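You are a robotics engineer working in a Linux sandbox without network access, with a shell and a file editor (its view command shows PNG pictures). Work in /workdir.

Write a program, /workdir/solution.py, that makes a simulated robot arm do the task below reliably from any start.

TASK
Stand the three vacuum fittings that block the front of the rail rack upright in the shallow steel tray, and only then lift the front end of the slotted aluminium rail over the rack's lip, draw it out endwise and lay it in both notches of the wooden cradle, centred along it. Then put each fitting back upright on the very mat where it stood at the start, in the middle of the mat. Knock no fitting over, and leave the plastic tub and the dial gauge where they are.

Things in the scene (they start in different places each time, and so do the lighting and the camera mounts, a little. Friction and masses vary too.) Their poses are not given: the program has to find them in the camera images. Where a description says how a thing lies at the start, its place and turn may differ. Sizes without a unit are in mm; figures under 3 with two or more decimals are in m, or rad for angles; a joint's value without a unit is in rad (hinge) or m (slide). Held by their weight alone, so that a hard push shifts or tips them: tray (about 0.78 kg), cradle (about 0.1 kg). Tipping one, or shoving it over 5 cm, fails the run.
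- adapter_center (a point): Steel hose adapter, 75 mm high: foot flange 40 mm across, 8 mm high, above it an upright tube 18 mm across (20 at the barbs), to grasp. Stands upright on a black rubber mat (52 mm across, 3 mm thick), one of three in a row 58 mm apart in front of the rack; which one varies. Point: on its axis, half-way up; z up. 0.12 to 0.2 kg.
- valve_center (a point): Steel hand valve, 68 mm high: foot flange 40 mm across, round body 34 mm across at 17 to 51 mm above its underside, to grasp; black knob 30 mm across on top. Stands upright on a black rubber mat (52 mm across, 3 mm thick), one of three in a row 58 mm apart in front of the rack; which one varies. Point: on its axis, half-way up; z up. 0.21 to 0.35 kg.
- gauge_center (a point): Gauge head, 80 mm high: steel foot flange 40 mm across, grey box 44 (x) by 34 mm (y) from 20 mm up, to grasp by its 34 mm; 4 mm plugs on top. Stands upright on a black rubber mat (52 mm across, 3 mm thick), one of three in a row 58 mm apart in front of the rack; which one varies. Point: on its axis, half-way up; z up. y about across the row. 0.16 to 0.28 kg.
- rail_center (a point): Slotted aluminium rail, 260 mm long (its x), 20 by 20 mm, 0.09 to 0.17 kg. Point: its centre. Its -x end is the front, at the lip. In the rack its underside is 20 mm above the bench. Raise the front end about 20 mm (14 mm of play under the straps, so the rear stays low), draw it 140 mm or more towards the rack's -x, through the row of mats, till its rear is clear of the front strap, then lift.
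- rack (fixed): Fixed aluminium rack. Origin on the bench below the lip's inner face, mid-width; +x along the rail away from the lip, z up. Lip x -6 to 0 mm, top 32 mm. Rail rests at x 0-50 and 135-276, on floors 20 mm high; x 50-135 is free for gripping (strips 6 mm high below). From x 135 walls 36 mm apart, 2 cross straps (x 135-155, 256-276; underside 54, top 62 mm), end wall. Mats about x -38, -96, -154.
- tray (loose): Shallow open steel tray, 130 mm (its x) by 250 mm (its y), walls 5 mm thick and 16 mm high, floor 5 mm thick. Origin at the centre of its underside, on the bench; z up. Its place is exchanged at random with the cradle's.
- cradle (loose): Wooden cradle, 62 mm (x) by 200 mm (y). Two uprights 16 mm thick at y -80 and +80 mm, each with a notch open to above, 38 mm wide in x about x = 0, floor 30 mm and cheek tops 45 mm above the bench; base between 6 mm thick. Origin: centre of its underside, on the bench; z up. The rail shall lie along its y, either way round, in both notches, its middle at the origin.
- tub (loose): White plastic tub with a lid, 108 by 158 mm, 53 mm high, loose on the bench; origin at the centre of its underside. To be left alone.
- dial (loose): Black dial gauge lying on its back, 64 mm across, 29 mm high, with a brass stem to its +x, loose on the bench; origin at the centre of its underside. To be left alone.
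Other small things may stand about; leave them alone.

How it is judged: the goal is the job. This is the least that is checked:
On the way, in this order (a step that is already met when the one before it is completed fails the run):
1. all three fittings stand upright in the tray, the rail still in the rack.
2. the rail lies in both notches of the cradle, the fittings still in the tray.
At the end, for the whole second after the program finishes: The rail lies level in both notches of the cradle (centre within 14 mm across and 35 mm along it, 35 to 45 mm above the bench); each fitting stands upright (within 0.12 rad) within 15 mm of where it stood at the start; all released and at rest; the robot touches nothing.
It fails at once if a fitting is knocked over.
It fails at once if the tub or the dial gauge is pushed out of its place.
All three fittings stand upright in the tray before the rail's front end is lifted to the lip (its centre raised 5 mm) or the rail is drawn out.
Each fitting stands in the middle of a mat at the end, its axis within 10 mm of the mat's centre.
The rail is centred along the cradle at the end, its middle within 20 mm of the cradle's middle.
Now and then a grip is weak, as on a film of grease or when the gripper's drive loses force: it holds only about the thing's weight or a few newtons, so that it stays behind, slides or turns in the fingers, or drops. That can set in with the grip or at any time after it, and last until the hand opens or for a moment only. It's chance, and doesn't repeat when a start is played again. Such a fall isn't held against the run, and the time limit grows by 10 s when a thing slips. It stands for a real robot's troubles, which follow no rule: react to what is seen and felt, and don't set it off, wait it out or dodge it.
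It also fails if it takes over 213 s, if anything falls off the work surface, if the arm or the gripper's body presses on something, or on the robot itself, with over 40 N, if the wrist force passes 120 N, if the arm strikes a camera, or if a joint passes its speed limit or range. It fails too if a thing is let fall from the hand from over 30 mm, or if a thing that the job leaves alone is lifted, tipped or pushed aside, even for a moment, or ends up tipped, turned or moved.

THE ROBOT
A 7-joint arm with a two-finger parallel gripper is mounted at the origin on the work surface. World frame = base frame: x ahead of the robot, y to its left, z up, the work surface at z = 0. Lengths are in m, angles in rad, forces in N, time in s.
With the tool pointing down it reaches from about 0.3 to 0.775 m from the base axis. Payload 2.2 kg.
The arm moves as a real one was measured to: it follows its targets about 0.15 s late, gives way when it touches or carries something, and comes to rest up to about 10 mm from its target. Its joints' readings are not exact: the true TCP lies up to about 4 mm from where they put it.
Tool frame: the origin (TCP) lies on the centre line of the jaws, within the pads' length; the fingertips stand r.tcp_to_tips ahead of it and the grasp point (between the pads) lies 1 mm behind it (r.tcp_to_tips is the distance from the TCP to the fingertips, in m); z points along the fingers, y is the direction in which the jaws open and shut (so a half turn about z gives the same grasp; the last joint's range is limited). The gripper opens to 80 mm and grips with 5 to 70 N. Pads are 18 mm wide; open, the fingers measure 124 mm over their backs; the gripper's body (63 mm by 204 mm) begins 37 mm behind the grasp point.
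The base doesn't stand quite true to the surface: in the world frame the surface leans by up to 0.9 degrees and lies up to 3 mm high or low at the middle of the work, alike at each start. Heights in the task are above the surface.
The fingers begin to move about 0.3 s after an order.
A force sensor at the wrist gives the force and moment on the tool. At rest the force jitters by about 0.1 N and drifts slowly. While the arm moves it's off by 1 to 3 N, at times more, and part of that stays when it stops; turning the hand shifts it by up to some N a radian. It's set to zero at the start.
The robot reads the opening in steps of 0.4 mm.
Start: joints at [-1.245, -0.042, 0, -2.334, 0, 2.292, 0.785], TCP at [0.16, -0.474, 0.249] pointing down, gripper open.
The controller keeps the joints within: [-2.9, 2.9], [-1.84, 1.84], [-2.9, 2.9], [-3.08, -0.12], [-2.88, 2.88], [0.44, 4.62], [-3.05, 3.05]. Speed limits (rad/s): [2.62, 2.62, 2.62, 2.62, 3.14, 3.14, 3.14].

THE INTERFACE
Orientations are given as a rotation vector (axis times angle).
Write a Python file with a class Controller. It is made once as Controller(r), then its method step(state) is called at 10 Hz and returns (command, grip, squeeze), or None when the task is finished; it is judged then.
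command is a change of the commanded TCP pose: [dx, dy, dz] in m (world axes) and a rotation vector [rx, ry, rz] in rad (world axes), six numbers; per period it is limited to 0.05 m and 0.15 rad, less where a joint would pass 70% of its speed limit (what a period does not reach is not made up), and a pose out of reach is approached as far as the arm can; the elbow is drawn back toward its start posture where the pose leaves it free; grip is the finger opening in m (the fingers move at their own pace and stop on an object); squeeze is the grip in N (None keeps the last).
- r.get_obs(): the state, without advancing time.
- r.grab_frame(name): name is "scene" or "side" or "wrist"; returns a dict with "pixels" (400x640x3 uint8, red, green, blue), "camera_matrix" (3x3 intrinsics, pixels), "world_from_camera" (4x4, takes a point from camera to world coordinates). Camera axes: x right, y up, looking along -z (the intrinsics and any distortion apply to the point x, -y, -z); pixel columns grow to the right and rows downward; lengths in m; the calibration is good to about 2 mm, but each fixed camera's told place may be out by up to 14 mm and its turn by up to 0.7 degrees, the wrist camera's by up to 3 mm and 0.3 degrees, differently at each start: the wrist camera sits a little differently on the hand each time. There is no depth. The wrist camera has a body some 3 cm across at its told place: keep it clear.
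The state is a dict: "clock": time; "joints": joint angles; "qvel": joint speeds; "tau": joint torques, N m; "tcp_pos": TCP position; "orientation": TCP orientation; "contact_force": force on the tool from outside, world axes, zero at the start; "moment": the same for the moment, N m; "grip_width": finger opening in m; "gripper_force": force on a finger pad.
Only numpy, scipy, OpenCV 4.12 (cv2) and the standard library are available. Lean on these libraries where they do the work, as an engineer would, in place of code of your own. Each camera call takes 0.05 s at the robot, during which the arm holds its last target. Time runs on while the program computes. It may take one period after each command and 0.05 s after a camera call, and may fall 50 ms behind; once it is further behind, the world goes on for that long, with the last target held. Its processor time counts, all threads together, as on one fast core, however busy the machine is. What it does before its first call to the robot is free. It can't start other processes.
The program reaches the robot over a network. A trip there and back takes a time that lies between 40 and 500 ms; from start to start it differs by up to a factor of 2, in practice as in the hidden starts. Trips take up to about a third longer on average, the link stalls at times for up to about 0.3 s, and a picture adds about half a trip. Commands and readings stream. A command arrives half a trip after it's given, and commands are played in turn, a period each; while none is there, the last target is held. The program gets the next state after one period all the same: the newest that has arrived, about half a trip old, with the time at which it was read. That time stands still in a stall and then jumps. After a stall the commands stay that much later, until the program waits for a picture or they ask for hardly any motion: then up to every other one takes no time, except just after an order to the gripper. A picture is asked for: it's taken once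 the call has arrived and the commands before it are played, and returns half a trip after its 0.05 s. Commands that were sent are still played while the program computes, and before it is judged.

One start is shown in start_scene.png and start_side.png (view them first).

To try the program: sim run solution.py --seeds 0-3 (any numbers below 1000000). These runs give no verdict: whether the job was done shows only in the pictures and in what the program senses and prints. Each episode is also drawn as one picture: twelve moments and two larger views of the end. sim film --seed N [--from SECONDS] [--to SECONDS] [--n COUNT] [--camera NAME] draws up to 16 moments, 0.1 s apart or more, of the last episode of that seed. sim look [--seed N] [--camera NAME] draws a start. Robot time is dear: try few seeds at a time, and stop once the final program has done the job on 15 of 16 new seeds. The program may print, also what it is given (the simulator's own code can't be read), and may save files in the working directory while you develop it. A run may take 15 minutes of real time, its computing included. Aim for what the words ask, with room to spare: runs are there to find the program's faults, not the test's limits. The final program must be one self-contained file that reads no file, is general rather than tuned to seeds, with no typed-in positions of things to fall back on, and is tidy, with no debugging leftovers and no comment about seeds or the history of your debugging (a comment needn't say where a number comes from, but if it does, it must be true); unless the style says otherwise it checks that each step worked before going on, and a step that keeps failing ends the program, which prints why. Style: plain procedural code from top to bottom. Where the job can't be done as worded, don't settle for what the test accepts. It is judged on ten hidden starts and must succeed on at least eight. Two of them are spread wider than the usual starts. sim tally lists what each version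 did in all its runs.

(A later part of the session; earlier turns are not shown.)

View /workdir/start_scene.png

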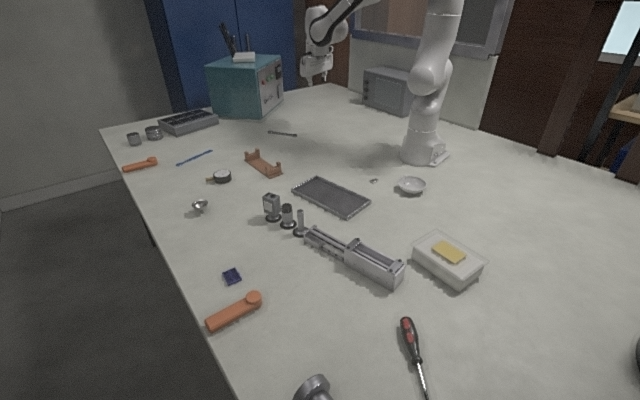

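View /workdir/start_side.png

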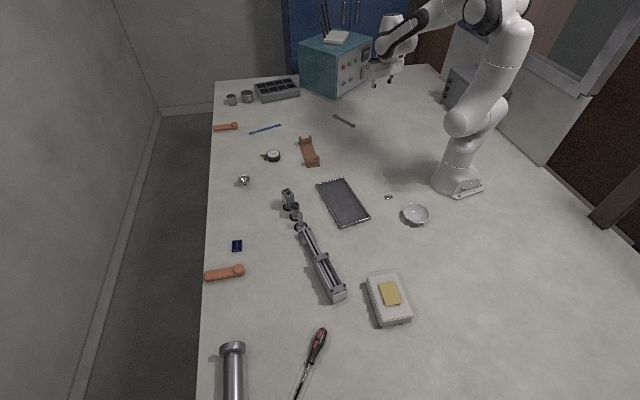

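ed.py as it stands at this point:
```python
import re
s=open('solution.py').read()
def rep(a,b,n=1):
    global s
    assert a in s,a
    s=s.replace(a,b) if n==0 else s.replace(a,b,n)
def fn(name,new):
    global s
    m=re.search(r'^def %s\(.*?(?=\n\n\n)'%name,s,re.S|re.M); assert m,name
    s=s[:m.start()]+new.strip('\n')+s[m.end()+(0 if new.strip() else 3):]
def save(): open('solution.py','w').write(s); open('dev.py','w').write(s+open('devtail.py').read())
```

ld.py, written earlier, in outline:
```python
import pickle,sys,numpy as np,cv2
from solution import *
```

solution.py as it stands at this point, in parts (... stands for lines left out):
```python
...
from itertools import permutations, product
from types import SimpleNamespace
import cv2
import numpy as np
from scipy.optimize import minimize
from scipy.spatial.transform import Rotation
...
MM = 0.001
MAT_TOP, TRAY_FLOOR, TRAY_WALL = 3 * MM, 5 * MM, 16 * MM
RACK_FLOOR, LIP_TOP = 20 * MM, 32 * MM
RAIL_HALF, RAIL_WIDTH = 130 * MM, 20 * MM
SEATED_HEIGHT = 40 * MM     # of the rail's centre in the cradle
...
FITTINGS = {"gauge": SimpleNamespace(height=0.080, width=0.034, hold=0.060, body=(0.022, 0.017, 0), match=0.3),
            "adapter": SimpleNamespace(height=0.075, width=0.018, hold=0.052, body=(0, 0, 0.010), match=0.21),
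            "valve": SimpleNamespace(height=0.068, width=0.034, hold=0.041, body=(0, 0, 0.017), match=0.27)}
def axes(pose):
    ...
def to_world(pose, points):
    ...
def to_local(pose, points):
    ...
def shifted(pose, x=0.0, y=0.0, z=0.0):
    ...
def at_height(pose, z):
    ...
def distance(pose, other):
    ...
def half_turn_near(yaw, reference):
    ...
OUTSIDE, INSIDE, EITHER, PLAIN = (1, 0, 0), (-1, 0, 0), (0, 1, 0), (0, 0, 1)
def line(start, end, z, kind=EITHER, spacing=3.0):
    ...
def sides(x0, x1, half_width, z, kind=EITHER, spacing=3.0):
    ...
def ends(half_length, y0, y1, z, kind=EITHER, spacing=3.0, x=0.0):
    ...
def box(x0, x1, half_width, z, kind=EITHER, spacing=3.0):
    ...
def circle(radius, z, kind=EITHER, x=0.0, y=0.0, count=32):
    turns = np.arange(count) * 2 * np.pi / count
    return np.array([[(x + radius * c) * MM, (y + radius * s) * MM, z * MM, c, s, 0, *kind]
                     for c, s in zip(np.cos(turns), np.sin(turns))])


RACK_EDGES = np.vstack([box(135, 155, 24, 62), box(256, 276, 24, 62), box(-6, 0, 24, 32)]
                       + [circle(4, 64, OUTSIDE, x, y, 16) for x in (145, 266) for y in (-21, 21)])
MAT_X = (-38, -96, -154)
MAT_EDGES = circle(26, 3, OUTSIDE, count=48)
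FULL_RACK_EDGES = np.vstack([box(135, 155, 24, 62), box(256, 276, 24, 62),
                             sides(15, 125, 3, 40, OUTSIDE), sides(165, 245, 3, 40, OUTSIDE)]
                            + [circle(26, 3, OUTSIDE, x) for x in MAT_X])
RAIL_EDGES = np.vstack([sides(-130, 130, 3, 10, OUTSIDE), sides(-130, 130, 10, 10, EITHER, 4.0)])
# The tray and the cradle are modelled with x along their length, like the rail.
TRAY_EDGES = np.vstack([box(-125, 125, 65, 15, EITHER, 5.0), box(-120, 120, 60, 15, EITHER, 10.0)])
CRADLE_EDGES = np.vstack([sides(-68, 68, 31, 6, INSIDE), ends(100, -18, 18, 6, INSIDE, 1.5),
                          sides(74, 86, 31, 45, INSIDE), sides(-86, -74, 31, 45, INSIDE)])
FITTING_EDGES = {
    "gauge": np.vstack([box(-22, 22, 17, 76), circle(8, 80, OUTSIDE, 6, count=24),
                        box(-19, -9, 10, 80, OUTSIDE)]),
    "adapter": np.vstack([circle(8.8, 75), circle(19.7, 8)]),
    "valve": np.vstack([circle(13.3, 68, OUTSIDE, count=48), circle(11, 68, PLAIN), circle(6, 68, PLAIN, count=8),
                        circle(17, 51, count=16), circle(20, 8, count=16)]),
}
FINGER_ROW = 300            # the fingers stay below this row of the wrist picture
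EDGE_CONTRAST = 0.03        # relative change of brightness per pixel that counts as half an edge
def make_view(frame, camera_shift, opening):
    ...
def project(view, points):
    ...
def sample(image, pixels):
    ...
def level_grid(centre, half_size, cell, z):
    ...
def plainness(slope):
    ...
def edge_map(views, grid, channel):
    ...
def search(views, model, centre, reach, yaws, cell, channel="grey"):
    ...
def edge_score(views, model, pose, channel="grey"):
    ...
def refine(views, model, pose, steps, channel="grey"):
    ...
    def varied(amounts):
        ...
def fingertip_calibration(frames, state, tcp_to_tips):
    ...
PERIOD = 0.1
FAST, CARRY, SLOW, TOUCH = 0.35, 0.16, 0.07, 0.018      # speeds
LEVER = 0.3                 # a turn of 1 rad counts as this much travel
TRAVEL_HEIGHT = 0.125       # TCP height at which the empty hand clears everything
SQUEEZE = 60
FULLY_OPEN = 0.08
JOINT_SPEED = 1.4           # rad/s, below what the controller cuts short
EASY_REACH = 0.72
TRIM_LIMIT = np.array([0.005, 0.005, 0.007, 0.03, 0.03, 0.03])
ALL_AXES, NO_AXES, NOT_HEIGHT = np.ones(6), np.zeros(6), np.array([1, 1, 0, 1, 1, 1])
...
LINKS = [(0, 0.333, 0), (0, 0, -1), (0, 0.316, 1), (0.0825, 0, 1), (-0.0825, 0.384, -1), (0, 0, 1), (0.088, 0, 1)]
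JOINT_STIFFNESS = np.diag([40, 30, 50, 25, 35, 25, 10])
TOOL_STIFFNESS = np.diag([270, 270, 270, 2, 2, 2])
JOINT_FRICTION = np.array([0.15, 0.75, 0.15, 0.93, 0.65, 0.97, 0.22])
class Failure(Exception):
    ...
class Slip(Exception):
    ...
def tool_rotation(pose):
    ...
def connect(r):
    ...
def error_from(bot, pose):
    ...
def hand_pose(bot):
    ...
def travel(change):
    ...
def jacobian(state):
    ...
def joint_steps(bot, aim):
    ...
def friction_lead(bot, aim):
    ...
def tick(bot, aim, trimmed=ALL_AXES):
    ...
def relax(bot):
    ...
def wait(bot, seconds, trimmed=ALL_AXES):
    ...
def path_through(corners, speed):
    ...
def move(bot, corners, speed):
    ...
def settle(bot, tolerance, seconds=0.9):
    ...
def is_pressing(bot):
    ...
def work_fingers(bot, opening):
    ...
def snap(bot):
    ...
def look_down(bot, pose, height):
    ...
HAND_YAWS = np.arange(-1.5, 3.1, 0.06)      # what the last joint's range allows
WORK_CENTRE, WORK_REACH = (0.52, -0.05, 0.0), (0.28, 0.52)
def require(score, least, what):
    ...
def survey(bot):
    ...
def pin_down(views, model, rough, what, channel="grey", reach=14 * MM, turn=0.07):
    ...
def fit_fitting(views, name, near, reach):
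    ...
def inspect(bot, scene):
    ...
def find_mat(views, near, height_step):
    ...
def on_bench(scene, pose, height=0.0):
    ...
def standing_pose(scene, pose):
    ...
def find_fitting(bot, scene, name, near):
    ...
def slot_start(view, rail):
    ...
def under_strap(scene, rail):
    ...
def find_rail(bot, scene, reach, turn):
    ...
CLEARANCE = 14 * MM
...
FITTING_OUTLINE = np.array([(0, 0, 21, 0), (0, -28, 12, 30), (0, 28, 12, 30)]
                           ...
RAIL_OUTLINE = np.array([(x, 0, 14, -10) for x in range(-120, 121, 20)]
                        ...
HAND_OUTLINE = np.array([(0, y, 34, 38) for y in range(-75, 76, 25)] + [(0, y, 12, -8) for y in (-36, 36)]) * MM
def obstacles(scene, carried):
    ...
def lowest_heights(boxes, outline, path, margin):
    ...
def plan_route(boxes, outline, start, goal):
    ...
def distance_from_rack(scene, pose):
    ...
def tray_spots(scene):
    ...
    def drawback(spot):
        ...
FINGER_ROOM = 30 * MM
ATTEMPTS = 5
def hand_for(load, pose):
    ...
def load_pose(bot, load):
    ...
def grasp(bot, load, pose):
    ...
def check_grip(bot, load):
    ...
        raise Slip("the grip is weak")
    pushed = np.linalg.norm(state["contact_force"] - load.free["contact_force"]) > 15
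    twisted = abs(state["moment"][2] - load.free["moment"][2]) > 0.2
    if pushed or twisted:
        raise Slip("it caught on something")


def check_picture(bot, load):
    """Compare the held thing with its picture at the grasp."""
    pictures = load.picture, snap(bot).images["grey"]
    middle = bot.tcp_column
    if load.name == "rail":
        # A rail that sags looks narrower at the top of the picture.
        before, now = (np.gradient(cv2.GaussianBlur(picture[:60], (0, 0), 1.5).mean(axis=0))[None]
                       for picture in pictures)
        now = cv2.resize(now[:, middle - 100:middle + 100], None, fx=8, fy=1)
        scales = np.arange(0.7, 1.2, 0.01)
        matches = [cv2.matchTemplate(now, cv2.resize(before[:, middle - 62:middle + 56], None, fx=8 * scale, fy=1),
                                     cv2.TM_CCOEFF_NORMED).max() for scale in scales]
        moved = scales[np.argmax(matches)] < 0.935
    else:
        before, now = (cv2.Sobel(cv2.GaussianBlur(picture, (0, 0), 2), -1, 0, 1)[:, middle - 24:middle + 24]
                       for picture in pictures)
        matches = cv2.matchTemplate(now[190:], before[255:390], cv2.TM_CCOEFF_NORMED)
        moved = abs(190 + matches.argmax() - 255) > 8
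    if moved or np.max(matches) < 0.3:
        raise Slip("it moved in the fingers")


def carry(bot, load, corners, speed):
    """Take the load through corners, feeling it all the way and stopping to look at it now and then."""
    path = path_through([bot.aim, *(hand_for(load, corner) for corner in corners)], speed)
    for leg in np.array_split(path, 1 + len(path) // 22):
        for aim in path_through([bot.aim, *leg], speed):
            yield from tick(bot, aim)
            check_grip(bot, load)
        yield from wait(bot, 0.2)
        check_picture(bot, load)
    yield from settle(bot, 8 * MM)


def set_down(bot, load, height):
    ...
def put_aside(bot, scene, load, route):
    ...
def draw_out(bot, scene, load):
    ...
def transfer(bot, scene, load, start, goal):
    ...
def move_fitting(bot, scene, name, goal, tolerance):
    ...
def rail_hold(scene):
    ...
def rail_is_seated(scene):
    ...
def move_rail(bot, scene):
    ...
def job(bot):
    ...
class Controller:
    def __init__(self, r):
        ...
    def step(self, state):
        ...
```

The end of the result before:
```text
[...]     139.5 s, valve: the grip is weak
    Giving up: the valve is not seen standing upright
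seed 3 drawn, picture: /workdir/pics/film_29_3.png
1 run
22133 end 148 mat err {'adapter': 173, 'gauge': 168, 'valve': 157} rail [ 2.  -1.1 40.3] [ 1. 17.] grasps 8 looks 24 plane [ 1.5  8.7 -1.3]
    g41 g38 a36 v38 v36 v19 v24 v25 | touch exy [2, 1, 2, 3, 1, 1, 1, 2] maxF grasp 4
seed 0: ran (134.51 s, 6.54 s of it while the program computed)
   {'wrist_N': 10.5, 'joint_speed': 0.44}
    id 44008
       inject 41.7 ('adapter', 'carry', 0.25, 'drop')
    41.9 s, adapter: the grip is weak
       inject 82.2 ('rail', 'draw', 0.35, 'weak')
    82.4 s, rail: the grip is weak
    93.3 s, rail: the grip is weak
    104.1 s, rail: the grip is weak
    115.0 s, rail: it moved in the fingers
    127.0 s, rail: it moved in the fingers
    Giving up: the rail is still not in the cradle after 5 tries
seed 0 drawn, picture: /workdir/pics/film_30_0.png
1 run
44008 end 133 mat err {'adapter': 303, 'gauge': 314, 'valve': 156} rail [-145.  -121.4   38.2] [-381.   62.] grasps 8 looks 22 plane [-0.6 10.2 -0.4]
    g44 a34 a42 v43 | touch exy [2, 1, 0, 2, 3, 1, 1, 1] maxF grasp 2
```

```bash
cd /workdir; python3 ld.py 22133 pics 81 108; cp m.png m2.png;python3 ld.py 22133 pics 139 150; cp m.png m3.png; python3 ld.py 44008 pics 82 135; python3 ld.py 44008 ph 82 116;python3 ld.py 44008 log 92.5 93.6; python3 ld.py 44008 fits | tail -8; python3 ld.py 22133 log 139 142.5; python3 -c "
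import cv2,numpy as np;cv2.imwrite('m2.png',np.vstack([cv2.imread('m2.png'),cv2.imread('m3.png')]))"
```

View /workdir/m.png

View /workdir/m2.png

```text
82.3 rail/transfer/draw_out/carry [541.9  56.1  47.6] e [ -5.7 -25.    1.9  -0.5   6.9   4.4] F [-1.3 -3.4 -0.6] M [-84. 129.  36.] w19.7 g59.9
82.6 rail/transfer/put_aside/wait [537.3  36.4  50. ] e [-1.1 -5.4 -0.5  1.1  0.8  0.1] F [-2.  -4.6 -1.2] M [-80. 113.  39.] w20.0 g5.0
83.2 rail/transfer/put_aside/set_down [534.9  28.7  43.9] e [ 1.2  2.3 -7.9  1.5 -0.7 -4.3] F [-1.8 -4.3 -0.6] M [-29. 139.  44.] w20.0 g5.0
84.0 rail/transfer/work_fingers [537.1  28.5  41. ] e [-1.3  0.4  0.6 -0.1  3.4  1.9] F [-2.1 -3.9  0.6] M [-74. 123.  38.] w41.2 g0.0
85.7 rail/find_rail/look_down/move [528.6  28.5 196.1] e [-16.1  10.6  53.1 176.5 -47.2  14.3] F [-1.8 -3.6 -1.5] M [-361.  127.   46.] w49.9 g0.0
86.0 rail/find_rail/look_down/wait [510.4  33.7 252.8] e [  2.1   5.4  -3.7  19.8 -13.    7.8] F [-1.6 -3.6 -0.1] M [-538.  242.   72.] w49.9 g0.0
87.2 rail/find_rail/look_down/move [526.7   2.8 250.1] e [ 20.7 -51.2  -0.9  -0.    7.2   7.1] F [-1.6 -1.8  0.8] M [-529.  239.   70.] w49.9 g0.0
87.5 rail/find_rail/look_down/wait [546.6 -50.1 249.2] e [ 0.8  1.7 -0.  -4.8  1.7  0.1] F [-2.  -5.4 -0.3] M [-719.  189.   38.] w49.9 g0.0
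89.0 rail/transfer/grasp/move [538.2  31.  161.5] e [   5.7   30.3  -36.5 -126.6    8.8  -10.4] F [-1.8 -4.6  0.6] M [-261.  132.   48.] w49.9 g0.0
89.2 rail/transfer/grasp/settle [535.3  59.  129.8] e [  8.6   2.4  -4.8 -41.7  -3.3  -8. ] F [-3.7 -3.3 -1.1] M [ -4. 158.  48.] w49.9 g0.0
90.7 rail/transfer/grasp [546.3  62.   60.7] e [ -2.3  -0.6 -19.8   0.2  -3.3  -1.2] F [-1.9 -3.7 -0.7] M [-74. 110.  41.] w49.9 g0.0
91.6 rail/transfer/grasp/settle [547.3  61.5  41. ] e [-3.3 -0.1 -0.1  2.2  2.1 -0.1] F [-2.1 -4.   0.5] M [-72. 120.  44.] w49.9 g0.0
91.8 rail/transfer/grasp/wait [547.2  61.5  40.9] e [-3.3 -0.1 -0.1  2.5  2.  -0.3] F [-1.9 -4.   0.6] M [-72. 118.  41.] w49.9 g0.0
92.8 rail/transfer/grasp/work_fingers [545.6  61.2  40. ] e [ 1.1  0.2  0.7  0.8 -0.4 -0.1] F [-1.7 -3.7 -0.1] M [-53. 113.  36.] w19.7 g60.0
92.9 rail/transfer/draw_out/carry [545.6  61.2  40. ] e [ 0.9  0.2  1.3  0.5 -0.4 -1. ] F [-1.6 -4.  -0.4] M [-38. 120.  37.] w19.7 g60.0
93.5 rail/transfer/put_aside/wait [545.7  61.1  40. ] e [ 0.9  0.3  1.3  0.5 -0.3 -0.8] F [-2.  -3.6  0.3] M [-20. 120.  42.] w20.0 g2.5
94.3 rail/transfer/put_aside/set_down [546.3  60.8  34. ] e [ 0.2  0.6 -7.1  0.4  0.9 -0.9] F [-1.9 -3.4  0.7] M [-58. 166.  36.] w20.0 g2.5
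95.1 rail/transfer/work_fingers [547.   60.2  28.7] e [-0.5  0.7  3.4  0.5  1.7  0.6] F [-2.  -3.9  0.3] M [-70. 118.  42.] w42.3 g0.0
96.8 rail/find_rail/look_down/move [535.6  39.5 200.1] e [-19.4  -0.1  49.1 161.9 -37.3  16.9] F [-2.1 -4.1 -0.1] M [-400.  135.   31.] w49.9 g0.0
97.1 rail/find_rail/look_down/wait [514.5  33.4 252.7] e [  1.7   6.   -3.6  21.3 -13.1   9.4] F [-2.1 -4.3  0.4] M [-558.  249.   69.] w49.9 g0.0
98.4 rail/find_rail/look_down/move [528.9   2.  249.8] e [ 17.7 -52.8  -0.6  -0.6   6.3  -5.8] F [-1.6 -2.5  0.3] M [-540.  228.   74.] w49.9 g0.0
98.7 rail/find_rail/look_down/wait [545.5 -52.2 249.5] e [ 1.1  1.4 -0.3 -4.6  2.1 -1.5] F [-1.8 -5.  -0.2] M [-739.  192.   38.] w49.9 g0.0
100.2 rail/transfer/grasp/move [538.9  29.9 161.5] e [   6.5   30.8  -36.5 -126.7    8.8   -3.3] F [-1.8 -4.1 -1.4] M [-257.  113.   47.] w49.9 g0.0
100.4 rail/transfer/grasp/settle [536.5  59.9 128. ] e [  9.    0.9  -3.  -36.4  -3.8  -5.2] F [-1.4 -2.6 -0.9] M [ -1. 165.  47.] w49.9 g0.0
101.9 rail/transfer/grasp [547.7  61.3  61.2] e [ -2.2  -0.6 -20.3   0.3  -3.3  -1.7] F [-1.7 -4.2  1.1] M [-75. 109.  45.] w49.9 g0.0
102.8 rail/transfer/grasp/settle [548.9  60.9  40.9] e [-3.4 -0.1 -0.   2.2  2.2 -0.2] F [-2.1 -3.4  0.5] M [-71. 111.  38.] w49.9 g0.0
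103.0 rail/transfer/grasp/wait [548.8  60.9  40.9] e [-3.3 -0.1 -0.   2.5  2.1 -0.3] F [-2.1 -3.6  0.4] M [-74. 111.  40.] w49.9 g0.0
104.0 rail/transfer/grasp/work_fingers [547.3  60.5  39.9] e [ 1.2  0.3  0.7  1.  -0.3  0.1] F [-1.8 -4.   0. ] M [-59. 102.  39.] w19.7 g60.0
104.3 rail/transfer/put_aside/wait [547.3  60.5  39.9] e [ 1.2  0.3  0.7  1.  -0.3  0.1] F [-1.9 -3.7  0.1] M [-42. 129.  30.] w20.0 g2.6
105.1 rail/transfer/work_fingers [547.3  59.8  39.9] e [-0.1  0.6  0.   0.5 -0.1  0.9] F [-2.  -3.9  0.3] M [-71. 106.  40.] w41.6 g0.0
106.8 rail/find_rail/look_down/move [536.6  39.  200. ] e [-19.5  -0.   49.2 162.5 -35.9  17.2] F [-2.  -4.5 -0.7] M [-407.  135.   42.] w49.9 g0.0
107.1 rail/find_rail/look_down/wait [515.1  32.9 253.1] e [  2.    6.   -3.9  20.1 -12.6   9.3] F [-2.5 -3.   0.6] M [-558.  243.   70.] w49.9 g0.0
108.3 rail/find_rail/look_down/move [529.9   2.8 249.9] e [ 17.9 -51.1  -0.7  -0.7   6.3  -6. ] F [-1.4 -2.6  0.2] M [-541.  227.   67.] w49.9 g0.0
108.6 rail/find_rail/look_down/wait [547.3 -50.6 249.3] e [ 0.6  2.3 -0.1 -5.1  1.4 -2.1] F [-1.3 -4.6 -0.4] M [-725.  193.   43.] w49.9 g0.0
110.1 rail/transfer/grasp/move [539.6  30.8 161.3] e [   6.4   29.6  -36.3 -127.     8.1   -3.4] F [-0.7 -3.8 -1.8] M [-246.  121.   53.] w49.9 g0.0
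110.3 rail/transfer/grasp/settle [537.   59.7 127.8] e [  9.    0.7  -2.8 -36.3  -4.1  -4.8] F [-1.2 -3.  -0.5] M [  2. 155.  41.] w49.9 g0.0
111.8 rail/transfer/grasp [548.2  61.   61.2] e [ -2.2  -0.6 -20.3   0.   -3.5  -2.4] F [-1.9 -2.9 -0.3] M [-83. 103.  49.] w49.9 g0.0
112.7 rail/transfer/grasp/settle [549.4  60.6  41. ] e [-3.4 -0.1 -0.1  2.3  2.2 -0.3] F [-2.1 -3.9  0.1] M [-79. 118.  34.] w49.9 g0.0
112.9 rail/transfer/grasp/wait [549.3  60.5  41. ] e [-3.4 -0.1 -0.1  2.6  2.1 -0.4] F [-1.6 -3.7  0.4] M [-74. 111.  29.] w49.9 g0.0
113.9 rail/transfer/grasp/work_fingers [547.6  60.2  39.9] e [ 1.2  0.3  0.7  0.9 -0.5  0.1] F [-1.9 -4.1  0.2] M [-60. 106.  37.] w19.7 g60.0
114.7 rail/transfer/draw_out/carry [547.5  59.3  40.2] e [ -1.5   1.    7.4  -2.2  -0.3 -17.2] F [-1.5 -3.9 -0.7] M [-52.  91.  51.] w19.7 g60.0
114.9 rail/transfer/draw_out/carry/wait [546.2  58.6  44.4] e [-0.3  1.7  3.2 -1.1 -2.4 -4.9] F [-2.  -4.5 -1. ] M [-58.  90.  39.] w19.7 g60.0
115.4 rail/transfer/put_aside/wait [544.8  58.4  48.4] e [ 1.1  1.9 -0.7 -0.8 -2.9  2.7] F [-1.8 -3.7 -0.8] M [-50. 105.  34.] w19.7 g60.0
92.7 rail/transfer/grasp/work_fingers [545.6  61.2  40. ] e [ 1.1  0.2  0.7  0.8 -0.4 -0.1] F [-1.5 -3.6 -0.3] M [-142.   69.   30.] w19.7 g60.0
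92.8 rail/transfer/grasp/work_fingers [545.6  61.2  40. ] e [ 1.1  0.2  0.7  0.8 -0.4 -0.1] F [-1.7 -3.7 -0.1] M [-53. 113.  36.] w19.7 g60.0
92.9 rail/transfer/draw_out/carry [545.6  61.2  40. ] e [ 0.9  0.2  1.3  0.5 -0.4 -1. ] F [-1.6 -4.  -0.4] M [-38. 120.  37.] w19.7 g60.0
93.3 rail/transfer/put_aside/wait [545.7  61.2  40. ] e [ 0.9  0.2  1.3  0.5 -0.3 -1. ] F [-1.7 -3.6  0.3] M [-33. 122.  33.] w20.0 g2.5
93.4 rail/transfer/put_aside/wait [545.6  61.2  40. ] e [ 0.9  0.2  1.3  0.5 -0.3 -0.9] F [-1.8 -3.7  0.1] M [-29. 118.  36.] w20.0 g2.5
93.5 rail/transfer/put_aside/wait [545.7  61.1  40. ] e [ 0.9  0.3  1.3  0.5 -0.3 -0.8] F [-2.  -3.6  0.3] M [-20. 120.  42.] w20.0 g2.5
132.7 refine [] 304 [ 547.1   60.3   40.  1349.3   62.1] 0.76
132.7 refine [] 304 [ 547.1   60.3   40.2 1349.2   64.3] 0.76
132.7 refine [] 304 [ 546.7   58.8   39.5 1348.8   56.3] 0.76
132.7 refine [] 304 [ 546.4   57.4   39.8 1348.4   38.2] 0.76
132.7 refine [] 304 [ 546.7   58.8   41.5 1349.4   37.2] 0.76
132.7 refine [] 304 [ 546.1   56.    40.8 1349.8   47.7] 0.76
132.7 refine [] 304 [ 546.3   57.4   39.8 1349.    38.3] 0.76
{'rack': array([ 530.5,   -2.5,   -0.7, 1345.3,   -9.8]), 'tray': array([ 378.7, -306.7,   -3.7, 1666.7,  -10.2]), 'cradle': array([ 403.8,  183.1,    1.2, 1730.2,  -10.1]), 'plane': array([-0.6, 10.2, -0.4]), 'rail': array([ 546.7,   58.8,   37.9, 1349.4,   52.1]), 'fittings': {'adapter': array([ 378.8, -308. ,    1.2, 1662.9,    0. ]), 'gauge': array([ 387.4, -385.8,    0.5, 1672.2,    0. ]), 'valve': array([ 373.9, -236.6,    2. , 1660.2,    0. ])}, 'homes': {'adapter': array([ 513.2,  -35.9,    1.9, 1345.3,    0. ]), 'gauge': array([ 507.2,  -95.2,    1.3, 1403.4,    0. ]), 'valve': array([ 505.4, -153.5,    0.8, 1345.3,    0. ])}} [-1.5  1.5 -0.5]
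139.0 fitting/transfer/carry [420.4   4.1  71. ] e [ 15.4  -5.8  -0.1   3.1 -11.  -19.7] F [-0.5 -0.  -2.8] M [-18.  55.   7.] w32.9 g60.0
139.1 fitting/transfer/carry [420.4   4.1  71. ] e [ 27.7 -12.3  -0.1   2.9 -11.1 -36.4] F [-0.3 -0.1 -2.4] M [-25.  25.   5.] w32.9 g60.0
139.2 fitting/transfer/carry [421.1   4.1  71.4] e [ 39.2 -18.8  -0.4   2.5  -9.9 -52.2] F [-1.8 -0.2 -2.4] M [-36. 189.  11.] w32.9 g60.0
139.3 fitting/transfer/carry [427.1   3.5  72.7] e [ 45.4 -24.8  -1.7   1.7  -4.5 -64.8] F [-1.   0.2 -3.1] M [ 35. 132.  13.] w32.9 g60.0
139.4 fitting/transfer/carry [436.6   0.3  73.9] e [ 48.4 -27.9  -3.    1.7   0.4 -70. ] F [-0.7 -0.2 -2.2] M [ 28. 116.  13.] w32.9 g60.0
139.5 fitting/transfer/put_aside/wait [449.9  -6.2  74.6] e [ 35.1 -21.4  -3.6   2.9   4.2 -52.7] F [-0.9  0.1 -2.6] M [-20.  83.   8.] w33.6 g5.0
139.6 fitting/transfer/put_aside/wait [462.3 -12.8  74.2] e [ 22.7 -14.8  -3.2   3.8   6.  -35.8] F [-0.6 -1.  -1.6] M [-23.  74.   8.] w33.6 g5.0
139.7 fitting/transfer/put_aside/wait [473.5 -19.   73.4] e [ 11.5  -8.6  -2.4   4.2   6.5 -20.4] F [ 0.4  1.  -4.2] M [-24.  86.   6.] w33.6 g5.0
139.8 fitting/transfer/put_aside/move [484.9 -25.4  72. ] e [-1.3 -1.5 -1.1  4.3  5.9 -3.4] F [ 0.3 -1.2 -0.3] M [-111.  -49.   -8.] w35.9 g0.0
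139.9 fitting/transfer/put_aside/move [488.4 -26.9  70.9] e [-9.   2.3  0.1  3.5  4.1  6.7] F [-2. -1.  2.] M [-105.  511.   11.] w36.7 g1.1
140.0 fitting/transfer/put_aside/move [487.6 -27.   69.4] e [-13.8   5.2   1.6   2.7  -2.4  15.5] F [-0.5  0.1 -0.2] M [-9. 34.  4.] w37.0 g0.0
140.1 fitting/transfer/put_aside/move [487.3 -26.9  69.2] e [-19.    8.    1.8   2.6  -2.2  22.6] F [ 0.1 -0.3  0.5] M [-14. 106.  -6.] w37.0 g0.1
140.2 fitting/transfer/put_aside/move [485.7 -26.3  68.6] e [-23.   10.4   2.4   2.5   5.8  26.4] F [-0.3 -0.8 -0. ] M [-49.  -6.   4.] w37.0 g0.0
140.3 fitting/transfer/put_aside/move [479.3 -23.9  67.3] e [-22.1  10.9   3.7   1.8  10.5  26.8] F [ 0.4 -0.2 -0.4] M [-49.  83.   2.] w37.0 g0.0
140.4 fitting/transfer/put_aside/move [473.3 -20.8  67.4] e [-21.6  10.8   3.5   1.   12.   27. ] F [-1.3  0.8  0.1] M [-33.  83.   5.] w37.0 g0.0
140.5 fitting/transfer/put_aside/move [467.3 -17.6  68.3] e [-19.8   9.8   2.7   0.4  12.8  25.3] F [-0.5 -1.2 -0.2] M [-30.  83.   8.] w37.0 g0.0
140.6 fitting/transfer/put_aside/move [460.9 -14.6  69.4] e [-14.8   7.5   1.6  -0.1  12.1  19.8] F [-0.7 -1.  -0.1] M [-29.  81.  -1.] w37.0 g0.0
140.7 fitting/transfer/put_aside/wait [455.5 -12.1  70.3] e [-9.5  5.   0.7 -0.4 10.7 13.9] F [ 0.1 -0.4 -0.2] M [-33.  81.  -2.] w37.0 g0.0
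140.8 fitting/transfer/put_aside/wait [450.4  -9.7  71.1] e [-4.4  2.5 -0.1 -0.7  8.8  8.3] F [-0.1  0.6 -0.3] M [-36.  92.   3.] w37.0 g0.0
140.9 fitting/transfer/put_aside/wait [445.6  -7.3  72.1] e [ 0.5  0.2 -1.1 -0.8  7.1  3.2] F [-1.5  0.3 -0. ] M [-21. 111.   8.] w37.0 g0.0
141.0 fitting/transfer/put_aside/set_down [443.5  -6.5  73.2] e [ 2.6 -0.6 -4.9 -0.6  7.   0.9] F [-0.6  0.   0.4] M [-17. 105.   1.] w37.0 g0.0
141.1 fitting/transfer/put_aside/set_down [443.3  -6.5  73.9] e [ 2.8 -0.6 -8.4 -0.5  8.1 -0.1] F [-0.4  0.  -0.3] M [-33.  80.   5.] w37.0 g0.0
141.2 fitting/transfer/put_aside/set_down [443.3  -6.5  74.1] e [  2.7  -0.6 -11.2  -0.5   8.4  -0.9] F [-0.6 -0.2 -0.2] M [-42.  78.   3.] w37.0 g0.0
141.3 fitting/transfer/put_aside/set_down [443.4  -6.5  74.1] e [  2.7  -0.6 -13.9  -0.5   8.5  -1. ] F [-0.7 -0.3  0. ] M [-32. 129.   7.] w37.0 g0.0
141.4 fitting/transfer/put_aside/set_down [445.2  -7.   73.1] e [  0.8  -0.1 -15.7  -0.4   8.5  -0. ] F [-0.8 -0.2  0.2] M [-30.  63.   7.] w37.0 g0.0
141.5 fitting/transfer/put_aside/set_down [447.1  -7.8  69.7] e [ -1.    0.7 -15.   -0.5   4.5   1.6] F [-0.   0.   0.2] M [-48.  57.   3.] w37.0 g0.0
141.6 fitting/transfer/put_aside/set_down [447.8  -8.1  65.1] e [ -1.8   1.  -13.1  -0.9  -2.    2.5] F [-0.8 -0.6  0.3] M [-42.  59.   5.] w37.0 g0.0
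141.7 fitting/transfer/put_aside/set_down [448.5  -8.2  61.9] e [ -2.4   1.1 -12.5  -1.2  -5.1   2.8] F [-0.4 -1.   0. ] M [-39.  53.  12.] w37.0 g0.0
141.8 fitting/transfer/put_aside/set_down [448.9  -8.2  59. ] e [ -2.8   1.1 -11.4  -1.5  -7.2   3. ] F [-0.3  0.3  0.6] M [-37.  41.  11.] w37.0 g0.0
141.9 fitting/transfer/put_aside/set_down [448.9  -8.1  56.4] e [ -2.9   1.  -10.7  -1.8  -8.3   3. ] F [-0.6 -0.3 -0.6] M [-37.  48.   4.] w37.0 g0.0
142.0 fitting/transfer/put_aside/set_down [448.6  -8.   53.9] e [-2.6  0.9 -9.9 -2.1 -8.5  3.1] F [-0.7  0.4  0.2] M [-39.  52.   5.] w37.0 g0.0
142.1 fitting/transfer/put_aside/set_down [448.2  -8.   51.2] e [-2.2  0.8 -9.1 -2.5 -7.9  3.1] F [-0.3 -0.6  0.1] M [-112.   57.    2.] w37.0 g0.2
142.2 fitting/transfer/put_aside/set_down [448.1  -8.1  49.1] e [-2.1  1.  -8.8 -2.6 -6.4  3.5] F [-0.1 -0.7 -0.1] M [-116.   48.   -7.] w37.0 g0.2
142.3 fitting/transfer/put_aside/set_down [448.1  -8.1  47.4] e [-2.   1.  -8.9 -2.7 -4.7  3.5] F [ 0.2 -0.6  0. ] M [-146.   45.   -7.] w37.0 g0.3
142.4 fitting/transfer/put_aside/set_down [448.1  -7.9  45.7] e [-2.   0.8 -8.9 -2.6 -3.   3.2] F [-0.3 -1.5  0.2] M [-148.   39.   -3.] w37.0 g0.3
142.5 fitting/transfer/put_aside/set_down [447.9  -7.7  44.1] e [-1.9  0.6 -9.1 -2.5 -1.9  2.6] F [-0.5 -0.7  0.1] M [-145.   45.   -5.] w37.0 g0.3
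```

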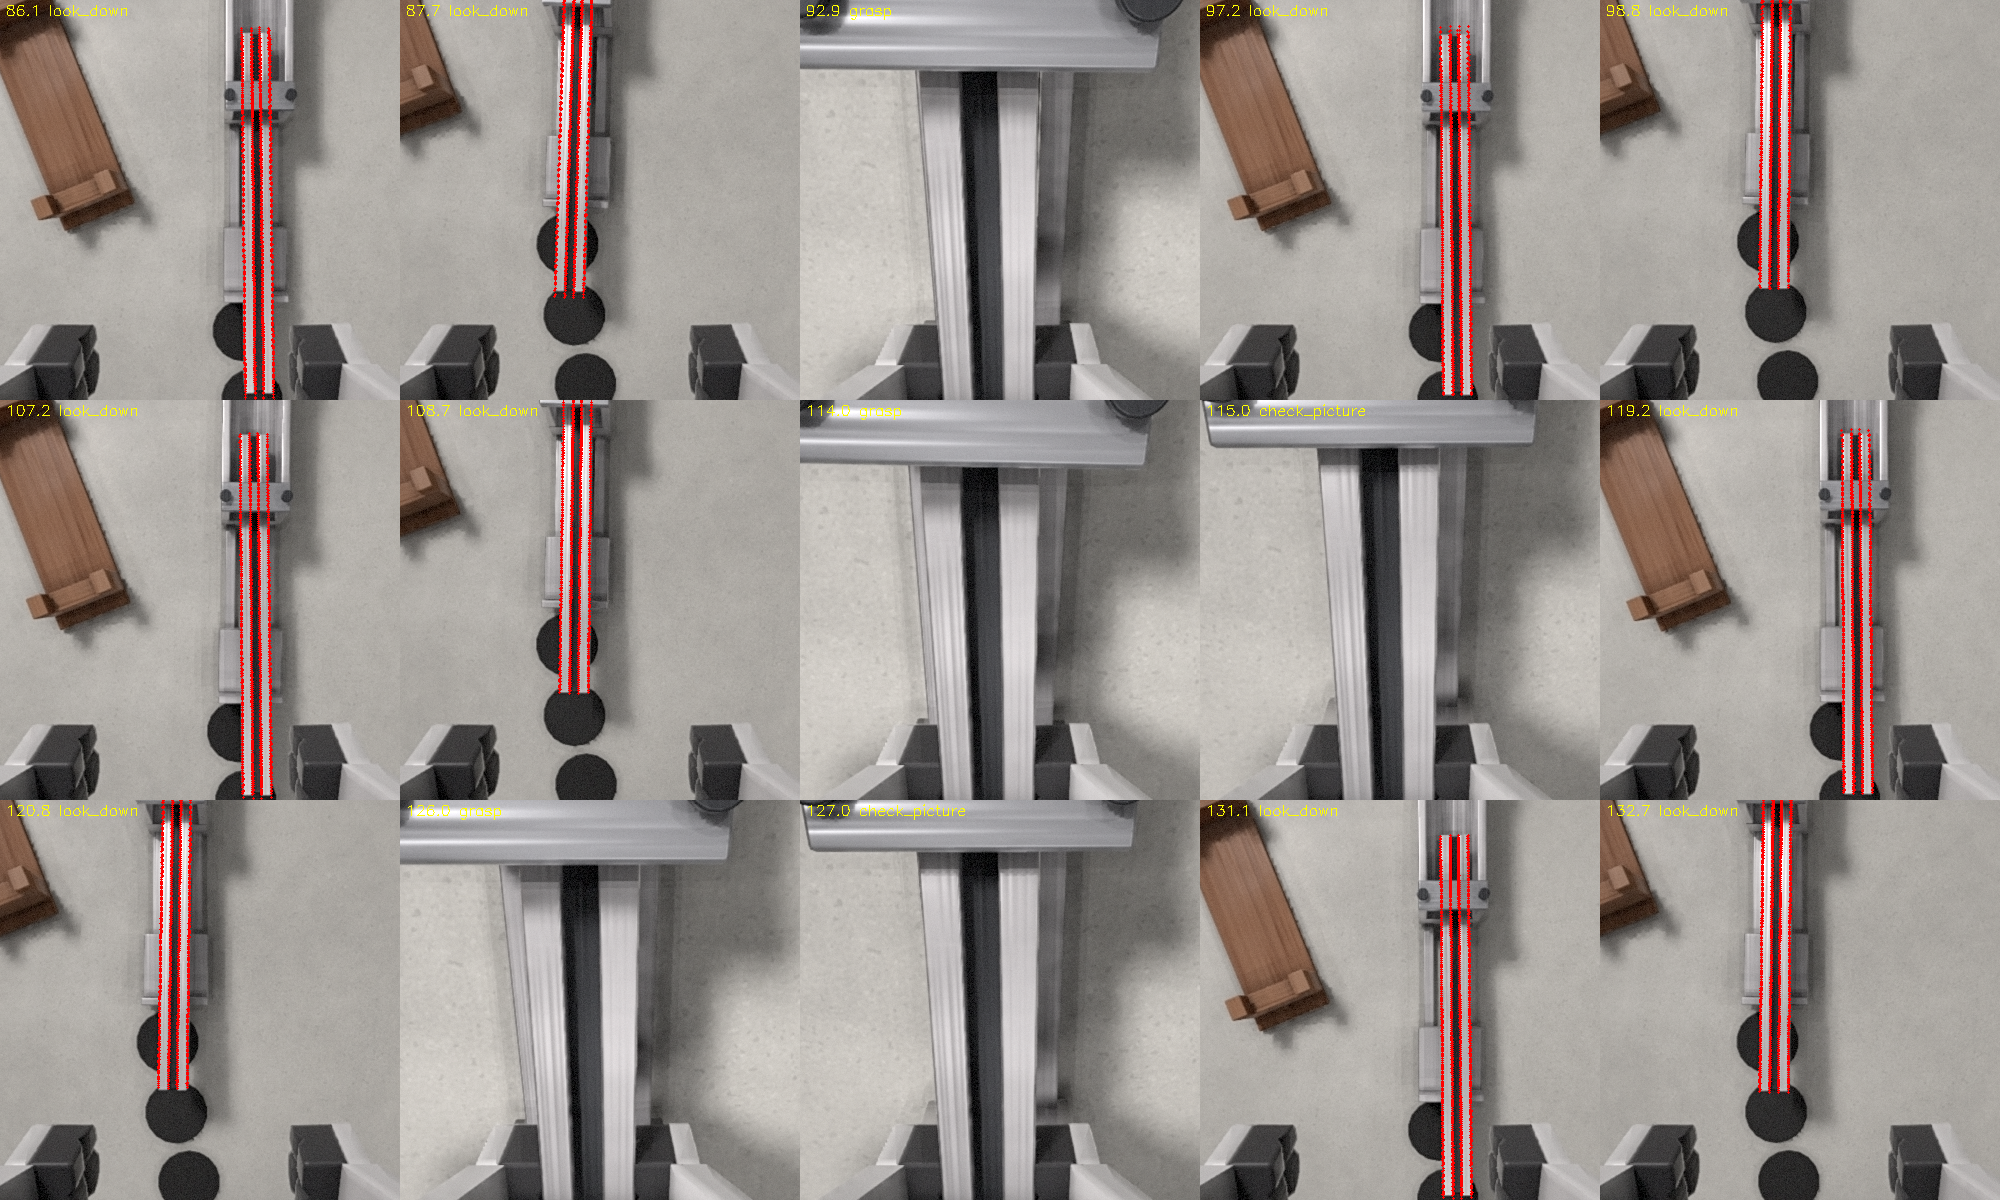

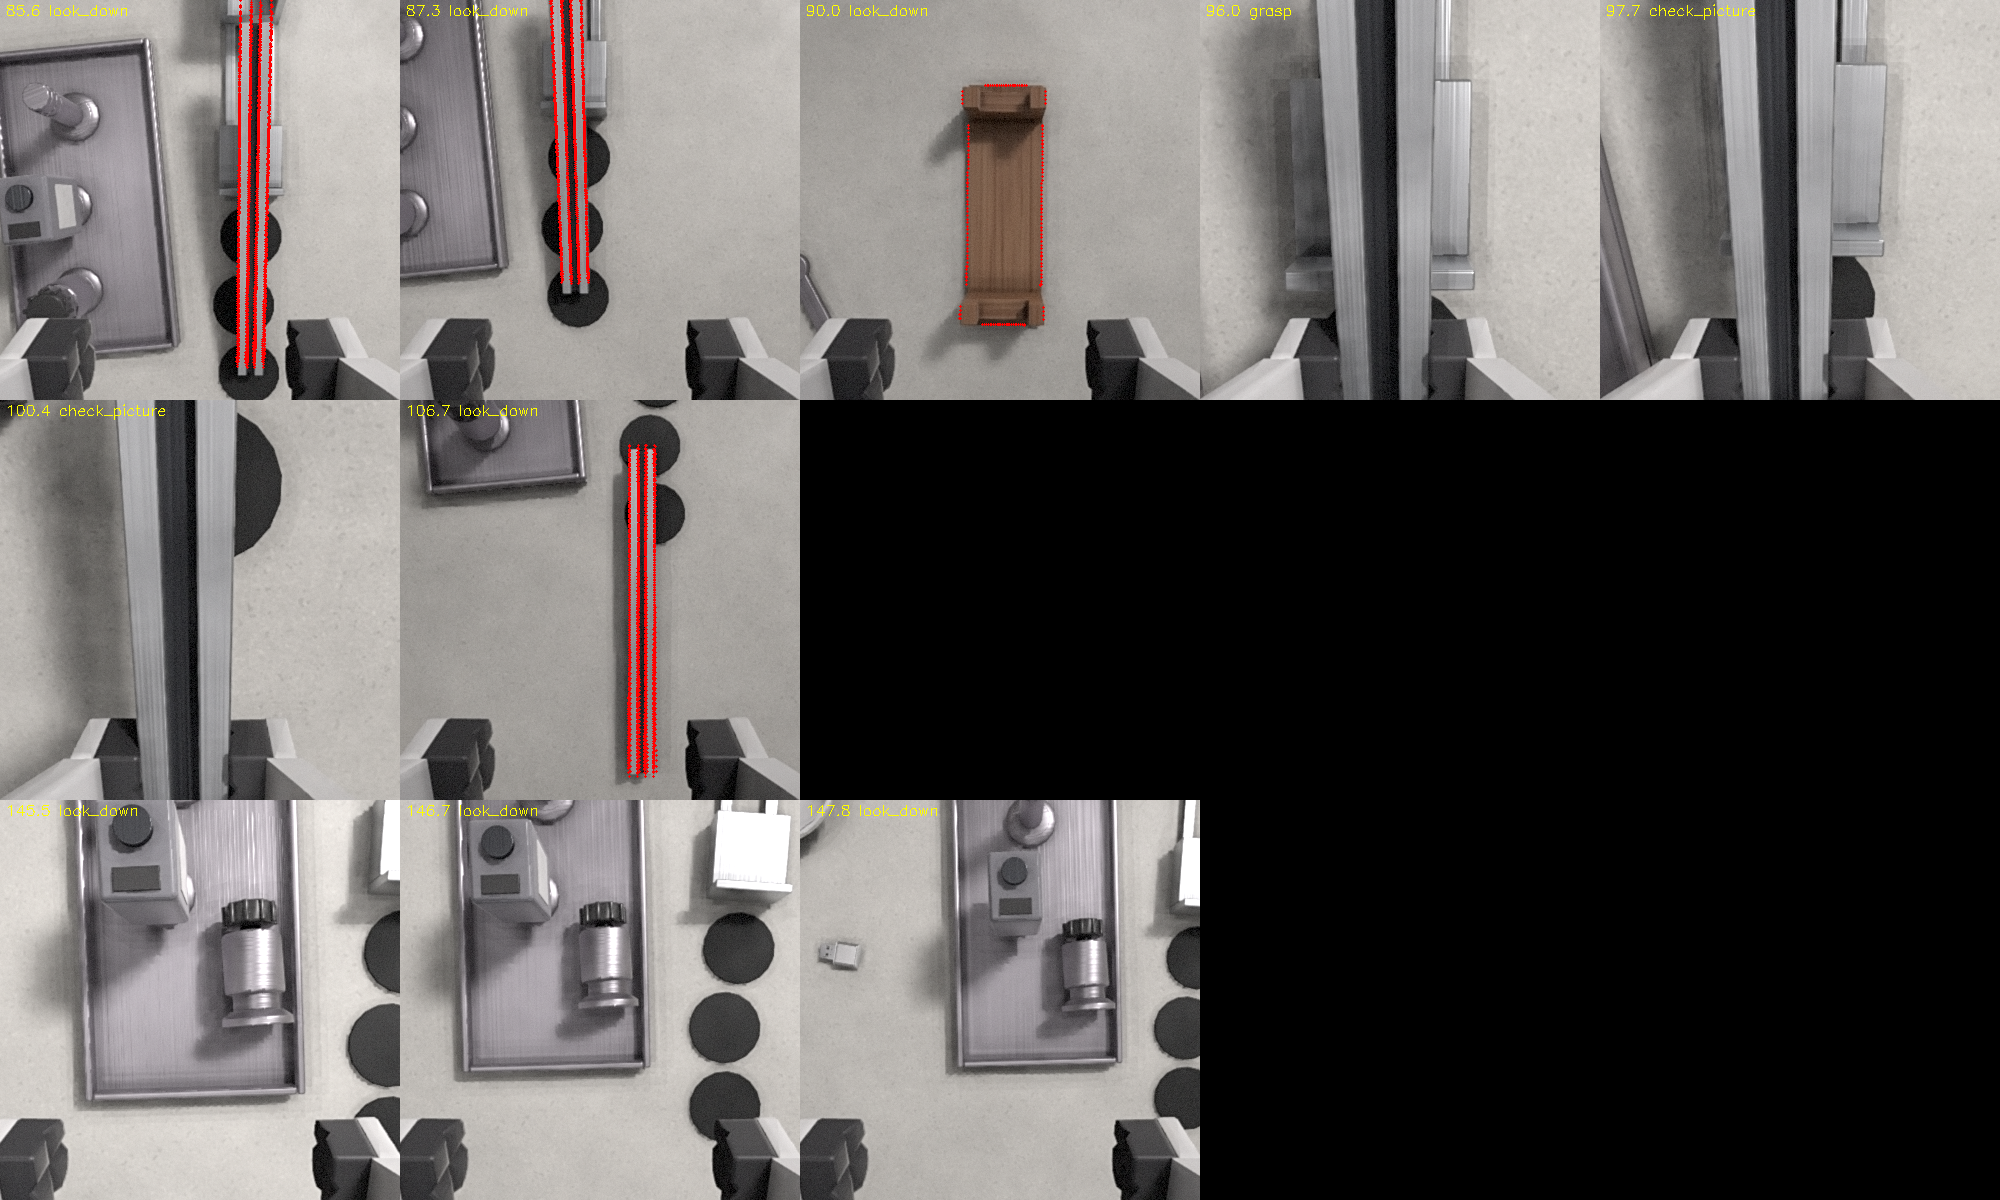

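```bash
cd /workdir; cat > e7.py <<'E'
from ed import *
fn('check_picture','''
def rail_sagged(pictures, middle):
    """A rail that sags looks narrower. Judged in the topmost band of rows that no strap covers."""
    for row in (0, 100, 200):
        before, now = (np.gradient(cv2.GaussianBlur(picture[row:row + 50], (0, 0), 1.5).mean(axis=0))[None]
                       for picture in pictures)
        if min(abs(profile[:, middle - 30:middle + 30]).max() for profile in (before, now)) < EDGE_CONTRAST:
            continue
        now = cv2.resize(now[:, middle - 100:middle + 100], None, fx=8, fy=1)
        scales = np.arange(0.7, 1.2, 0.01)
        matches = [cv2.matchTemplate(now, cv2.resize(before[:, middle - 62:middle + 56], None, fx=8 * scale, fy=1),
                                     cv2.TM_CCOEFF_NORMED).max() for scale in scales]
        return scales[np.argmax(matches)] < 0.935
    return True


def fitting_slid(pictures, middle):
    """A fitting that slides or turns moves up or down in the picture."""
    before, now = (cv2.Sobel(cv2.GaussianBlur(picture, (0, 0), 2), -1, 0, 1)[:, middle - 24:middle + 24]
                   for picture in pictures)
    matches = cv2.matchTemplate(now[190:], before[255:390], cv2.TM_CCOEFF_NORMED)
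    return abs(190 + matches.argmax() - 255) > 8 or matches.max() < 0.3


def check_picture(bot, load):
    """Compare the held thing with its picture at the grasp."""
    has_moved = rail_sagged if load.name == "rail" else fitting_slid
    if has_moved((load.picture, snap(bot).images["grey"]), bot.tcp_column):
        raise Slip("it moved in the fingers")
''')
rep("FITTING_EDGES = {",'''DIAL_EDGES = np.vstack([circle(28, 29, INSIDE), circle(33, 29, OUTSIDE)])
TUB_EDGES = box(-79, 79, 54, 52, EITHER, 5.0)
FITTING_EDGES = {''')
save()
E
python3 e7.py; cat > t10.py <<'E'
from ld import *
import glob,time
ims=[]
for p in sorted(glob.glob('d/run_*')):
    i=p[6:-4];L,F,T,S,sh=load(i);V=[make_view(f,sh,.08) for _,f,_ in F[1:4]];t=time.time()
    d=search(V,DIAL_EDGES,WORK_CENTRE,(.3,.62),[0],.002);u=search(V,TUB_EDGES,WORK_CENTRE,(.3,.62),np.arange(0,3.14,.1),.004)
    print(i,d[0][0][:2]*1e3,[round(100*x[1]) for x in d[:2]],[(tuple((x[0][:2]*1e3).round().astype(int).tolist()),round(100*x[1])) for x in u[:3]],round(time.time()-t,2),end=' ')
    col=int(project(make_view(F[0][1],sh,0),F[0][0]['tcp_pos'])[0]);o=''
    for st,f,n in F:
        if n=='grasp': ref=make_view(f,sh,0).images['grey']
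        if n=='check_picture' and .019<st['grip_width']<.021: o+=str(int(rail_sagged((ref,make_view(f,sh,0).images['grey']),col)))
    print(o)
    ims.append(cv2.resize(F[3][1]['pixels'][...,::-1],None,fx=.6,fy=.6))
cv2.imwrite('m.png',np.vstack([np.hstack(ims[i:i+4]) for i in (0,4,8)]))
E
python3 t10.py
```

View /workdir/m.png

```text
10031 [ 712. -358.] [56, 22] [((384, 246), 48), ((376, 146), 46), ((376, 166), 45)] 0.29 
17279 [ 668. -288.] [66, 21] [((488, 178), 47), ((484, 110), 40), ((500, 106), 40)] 0.25 
18786 [ 722. -398.] [61, 20] [((376, -334), 48), ((456, 394), 33), ((452, 418), 33)] 0.26 00000
2132 [ 682. -360.] [68, 24] [((436, 238), 46), ((412, 138), 46), ((420, 238), 46)] 0.26 000000
22133 [ 702. -306.] [56, 22] [((428, 118), 48), ((412, 114), 43), ((424, 26), 42)] 0.26 0000000
27110 [ 670. -370.] [59, 21] [((536, 98), 41), ((540, 10), 36), ((428, 386), 36)] 0.27 
31772 [ 652. -292.] [67, 22] [((528, -466), 44), ((512, -466), 44), ((520, -402), 42)] 0.26 000000
44008 [ 710. -378.] [62, 21] [((380, -282), 47), ((396, -282), 45), ((448, 374), 38)] 0.27 000
49090 [ 682. -322.] [61, 24] [((444, 210), 55), ((448, 134), 52), ((444, 186), 39)] 0.27 0000000
63380 [ 724. -312.] [55, 24] [((460, 250), 46), ((472, 182), 42), ((452, 286), 33)] 0.27 
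65009 [ 724. -300.] [46, 21] [((420, 194), 42), ((436, 182), 41), ((448, 98), 40)] 0.25 000000
86977 [ 730. -308.] [53, 19] [((584, -334), 44), ((568, -346), 44), ((584, -270), 42)] 0.25 
87074 [ 680. -316.] [68, 26] [((516, -254), 45), ((516, -318), 42), ((524, 178), 40)] 0.25 
88105 [ 670. -312.] [68, 19] [((420, 186), 47), ((432, 114), 46), ((428, 138), 40)] 0.25 000000
93807 [ 666. -276.] [62, 21] [((524, -266), 43), ((516, -330), 41), ((588, 158), 36)] 0.25 0000000
```

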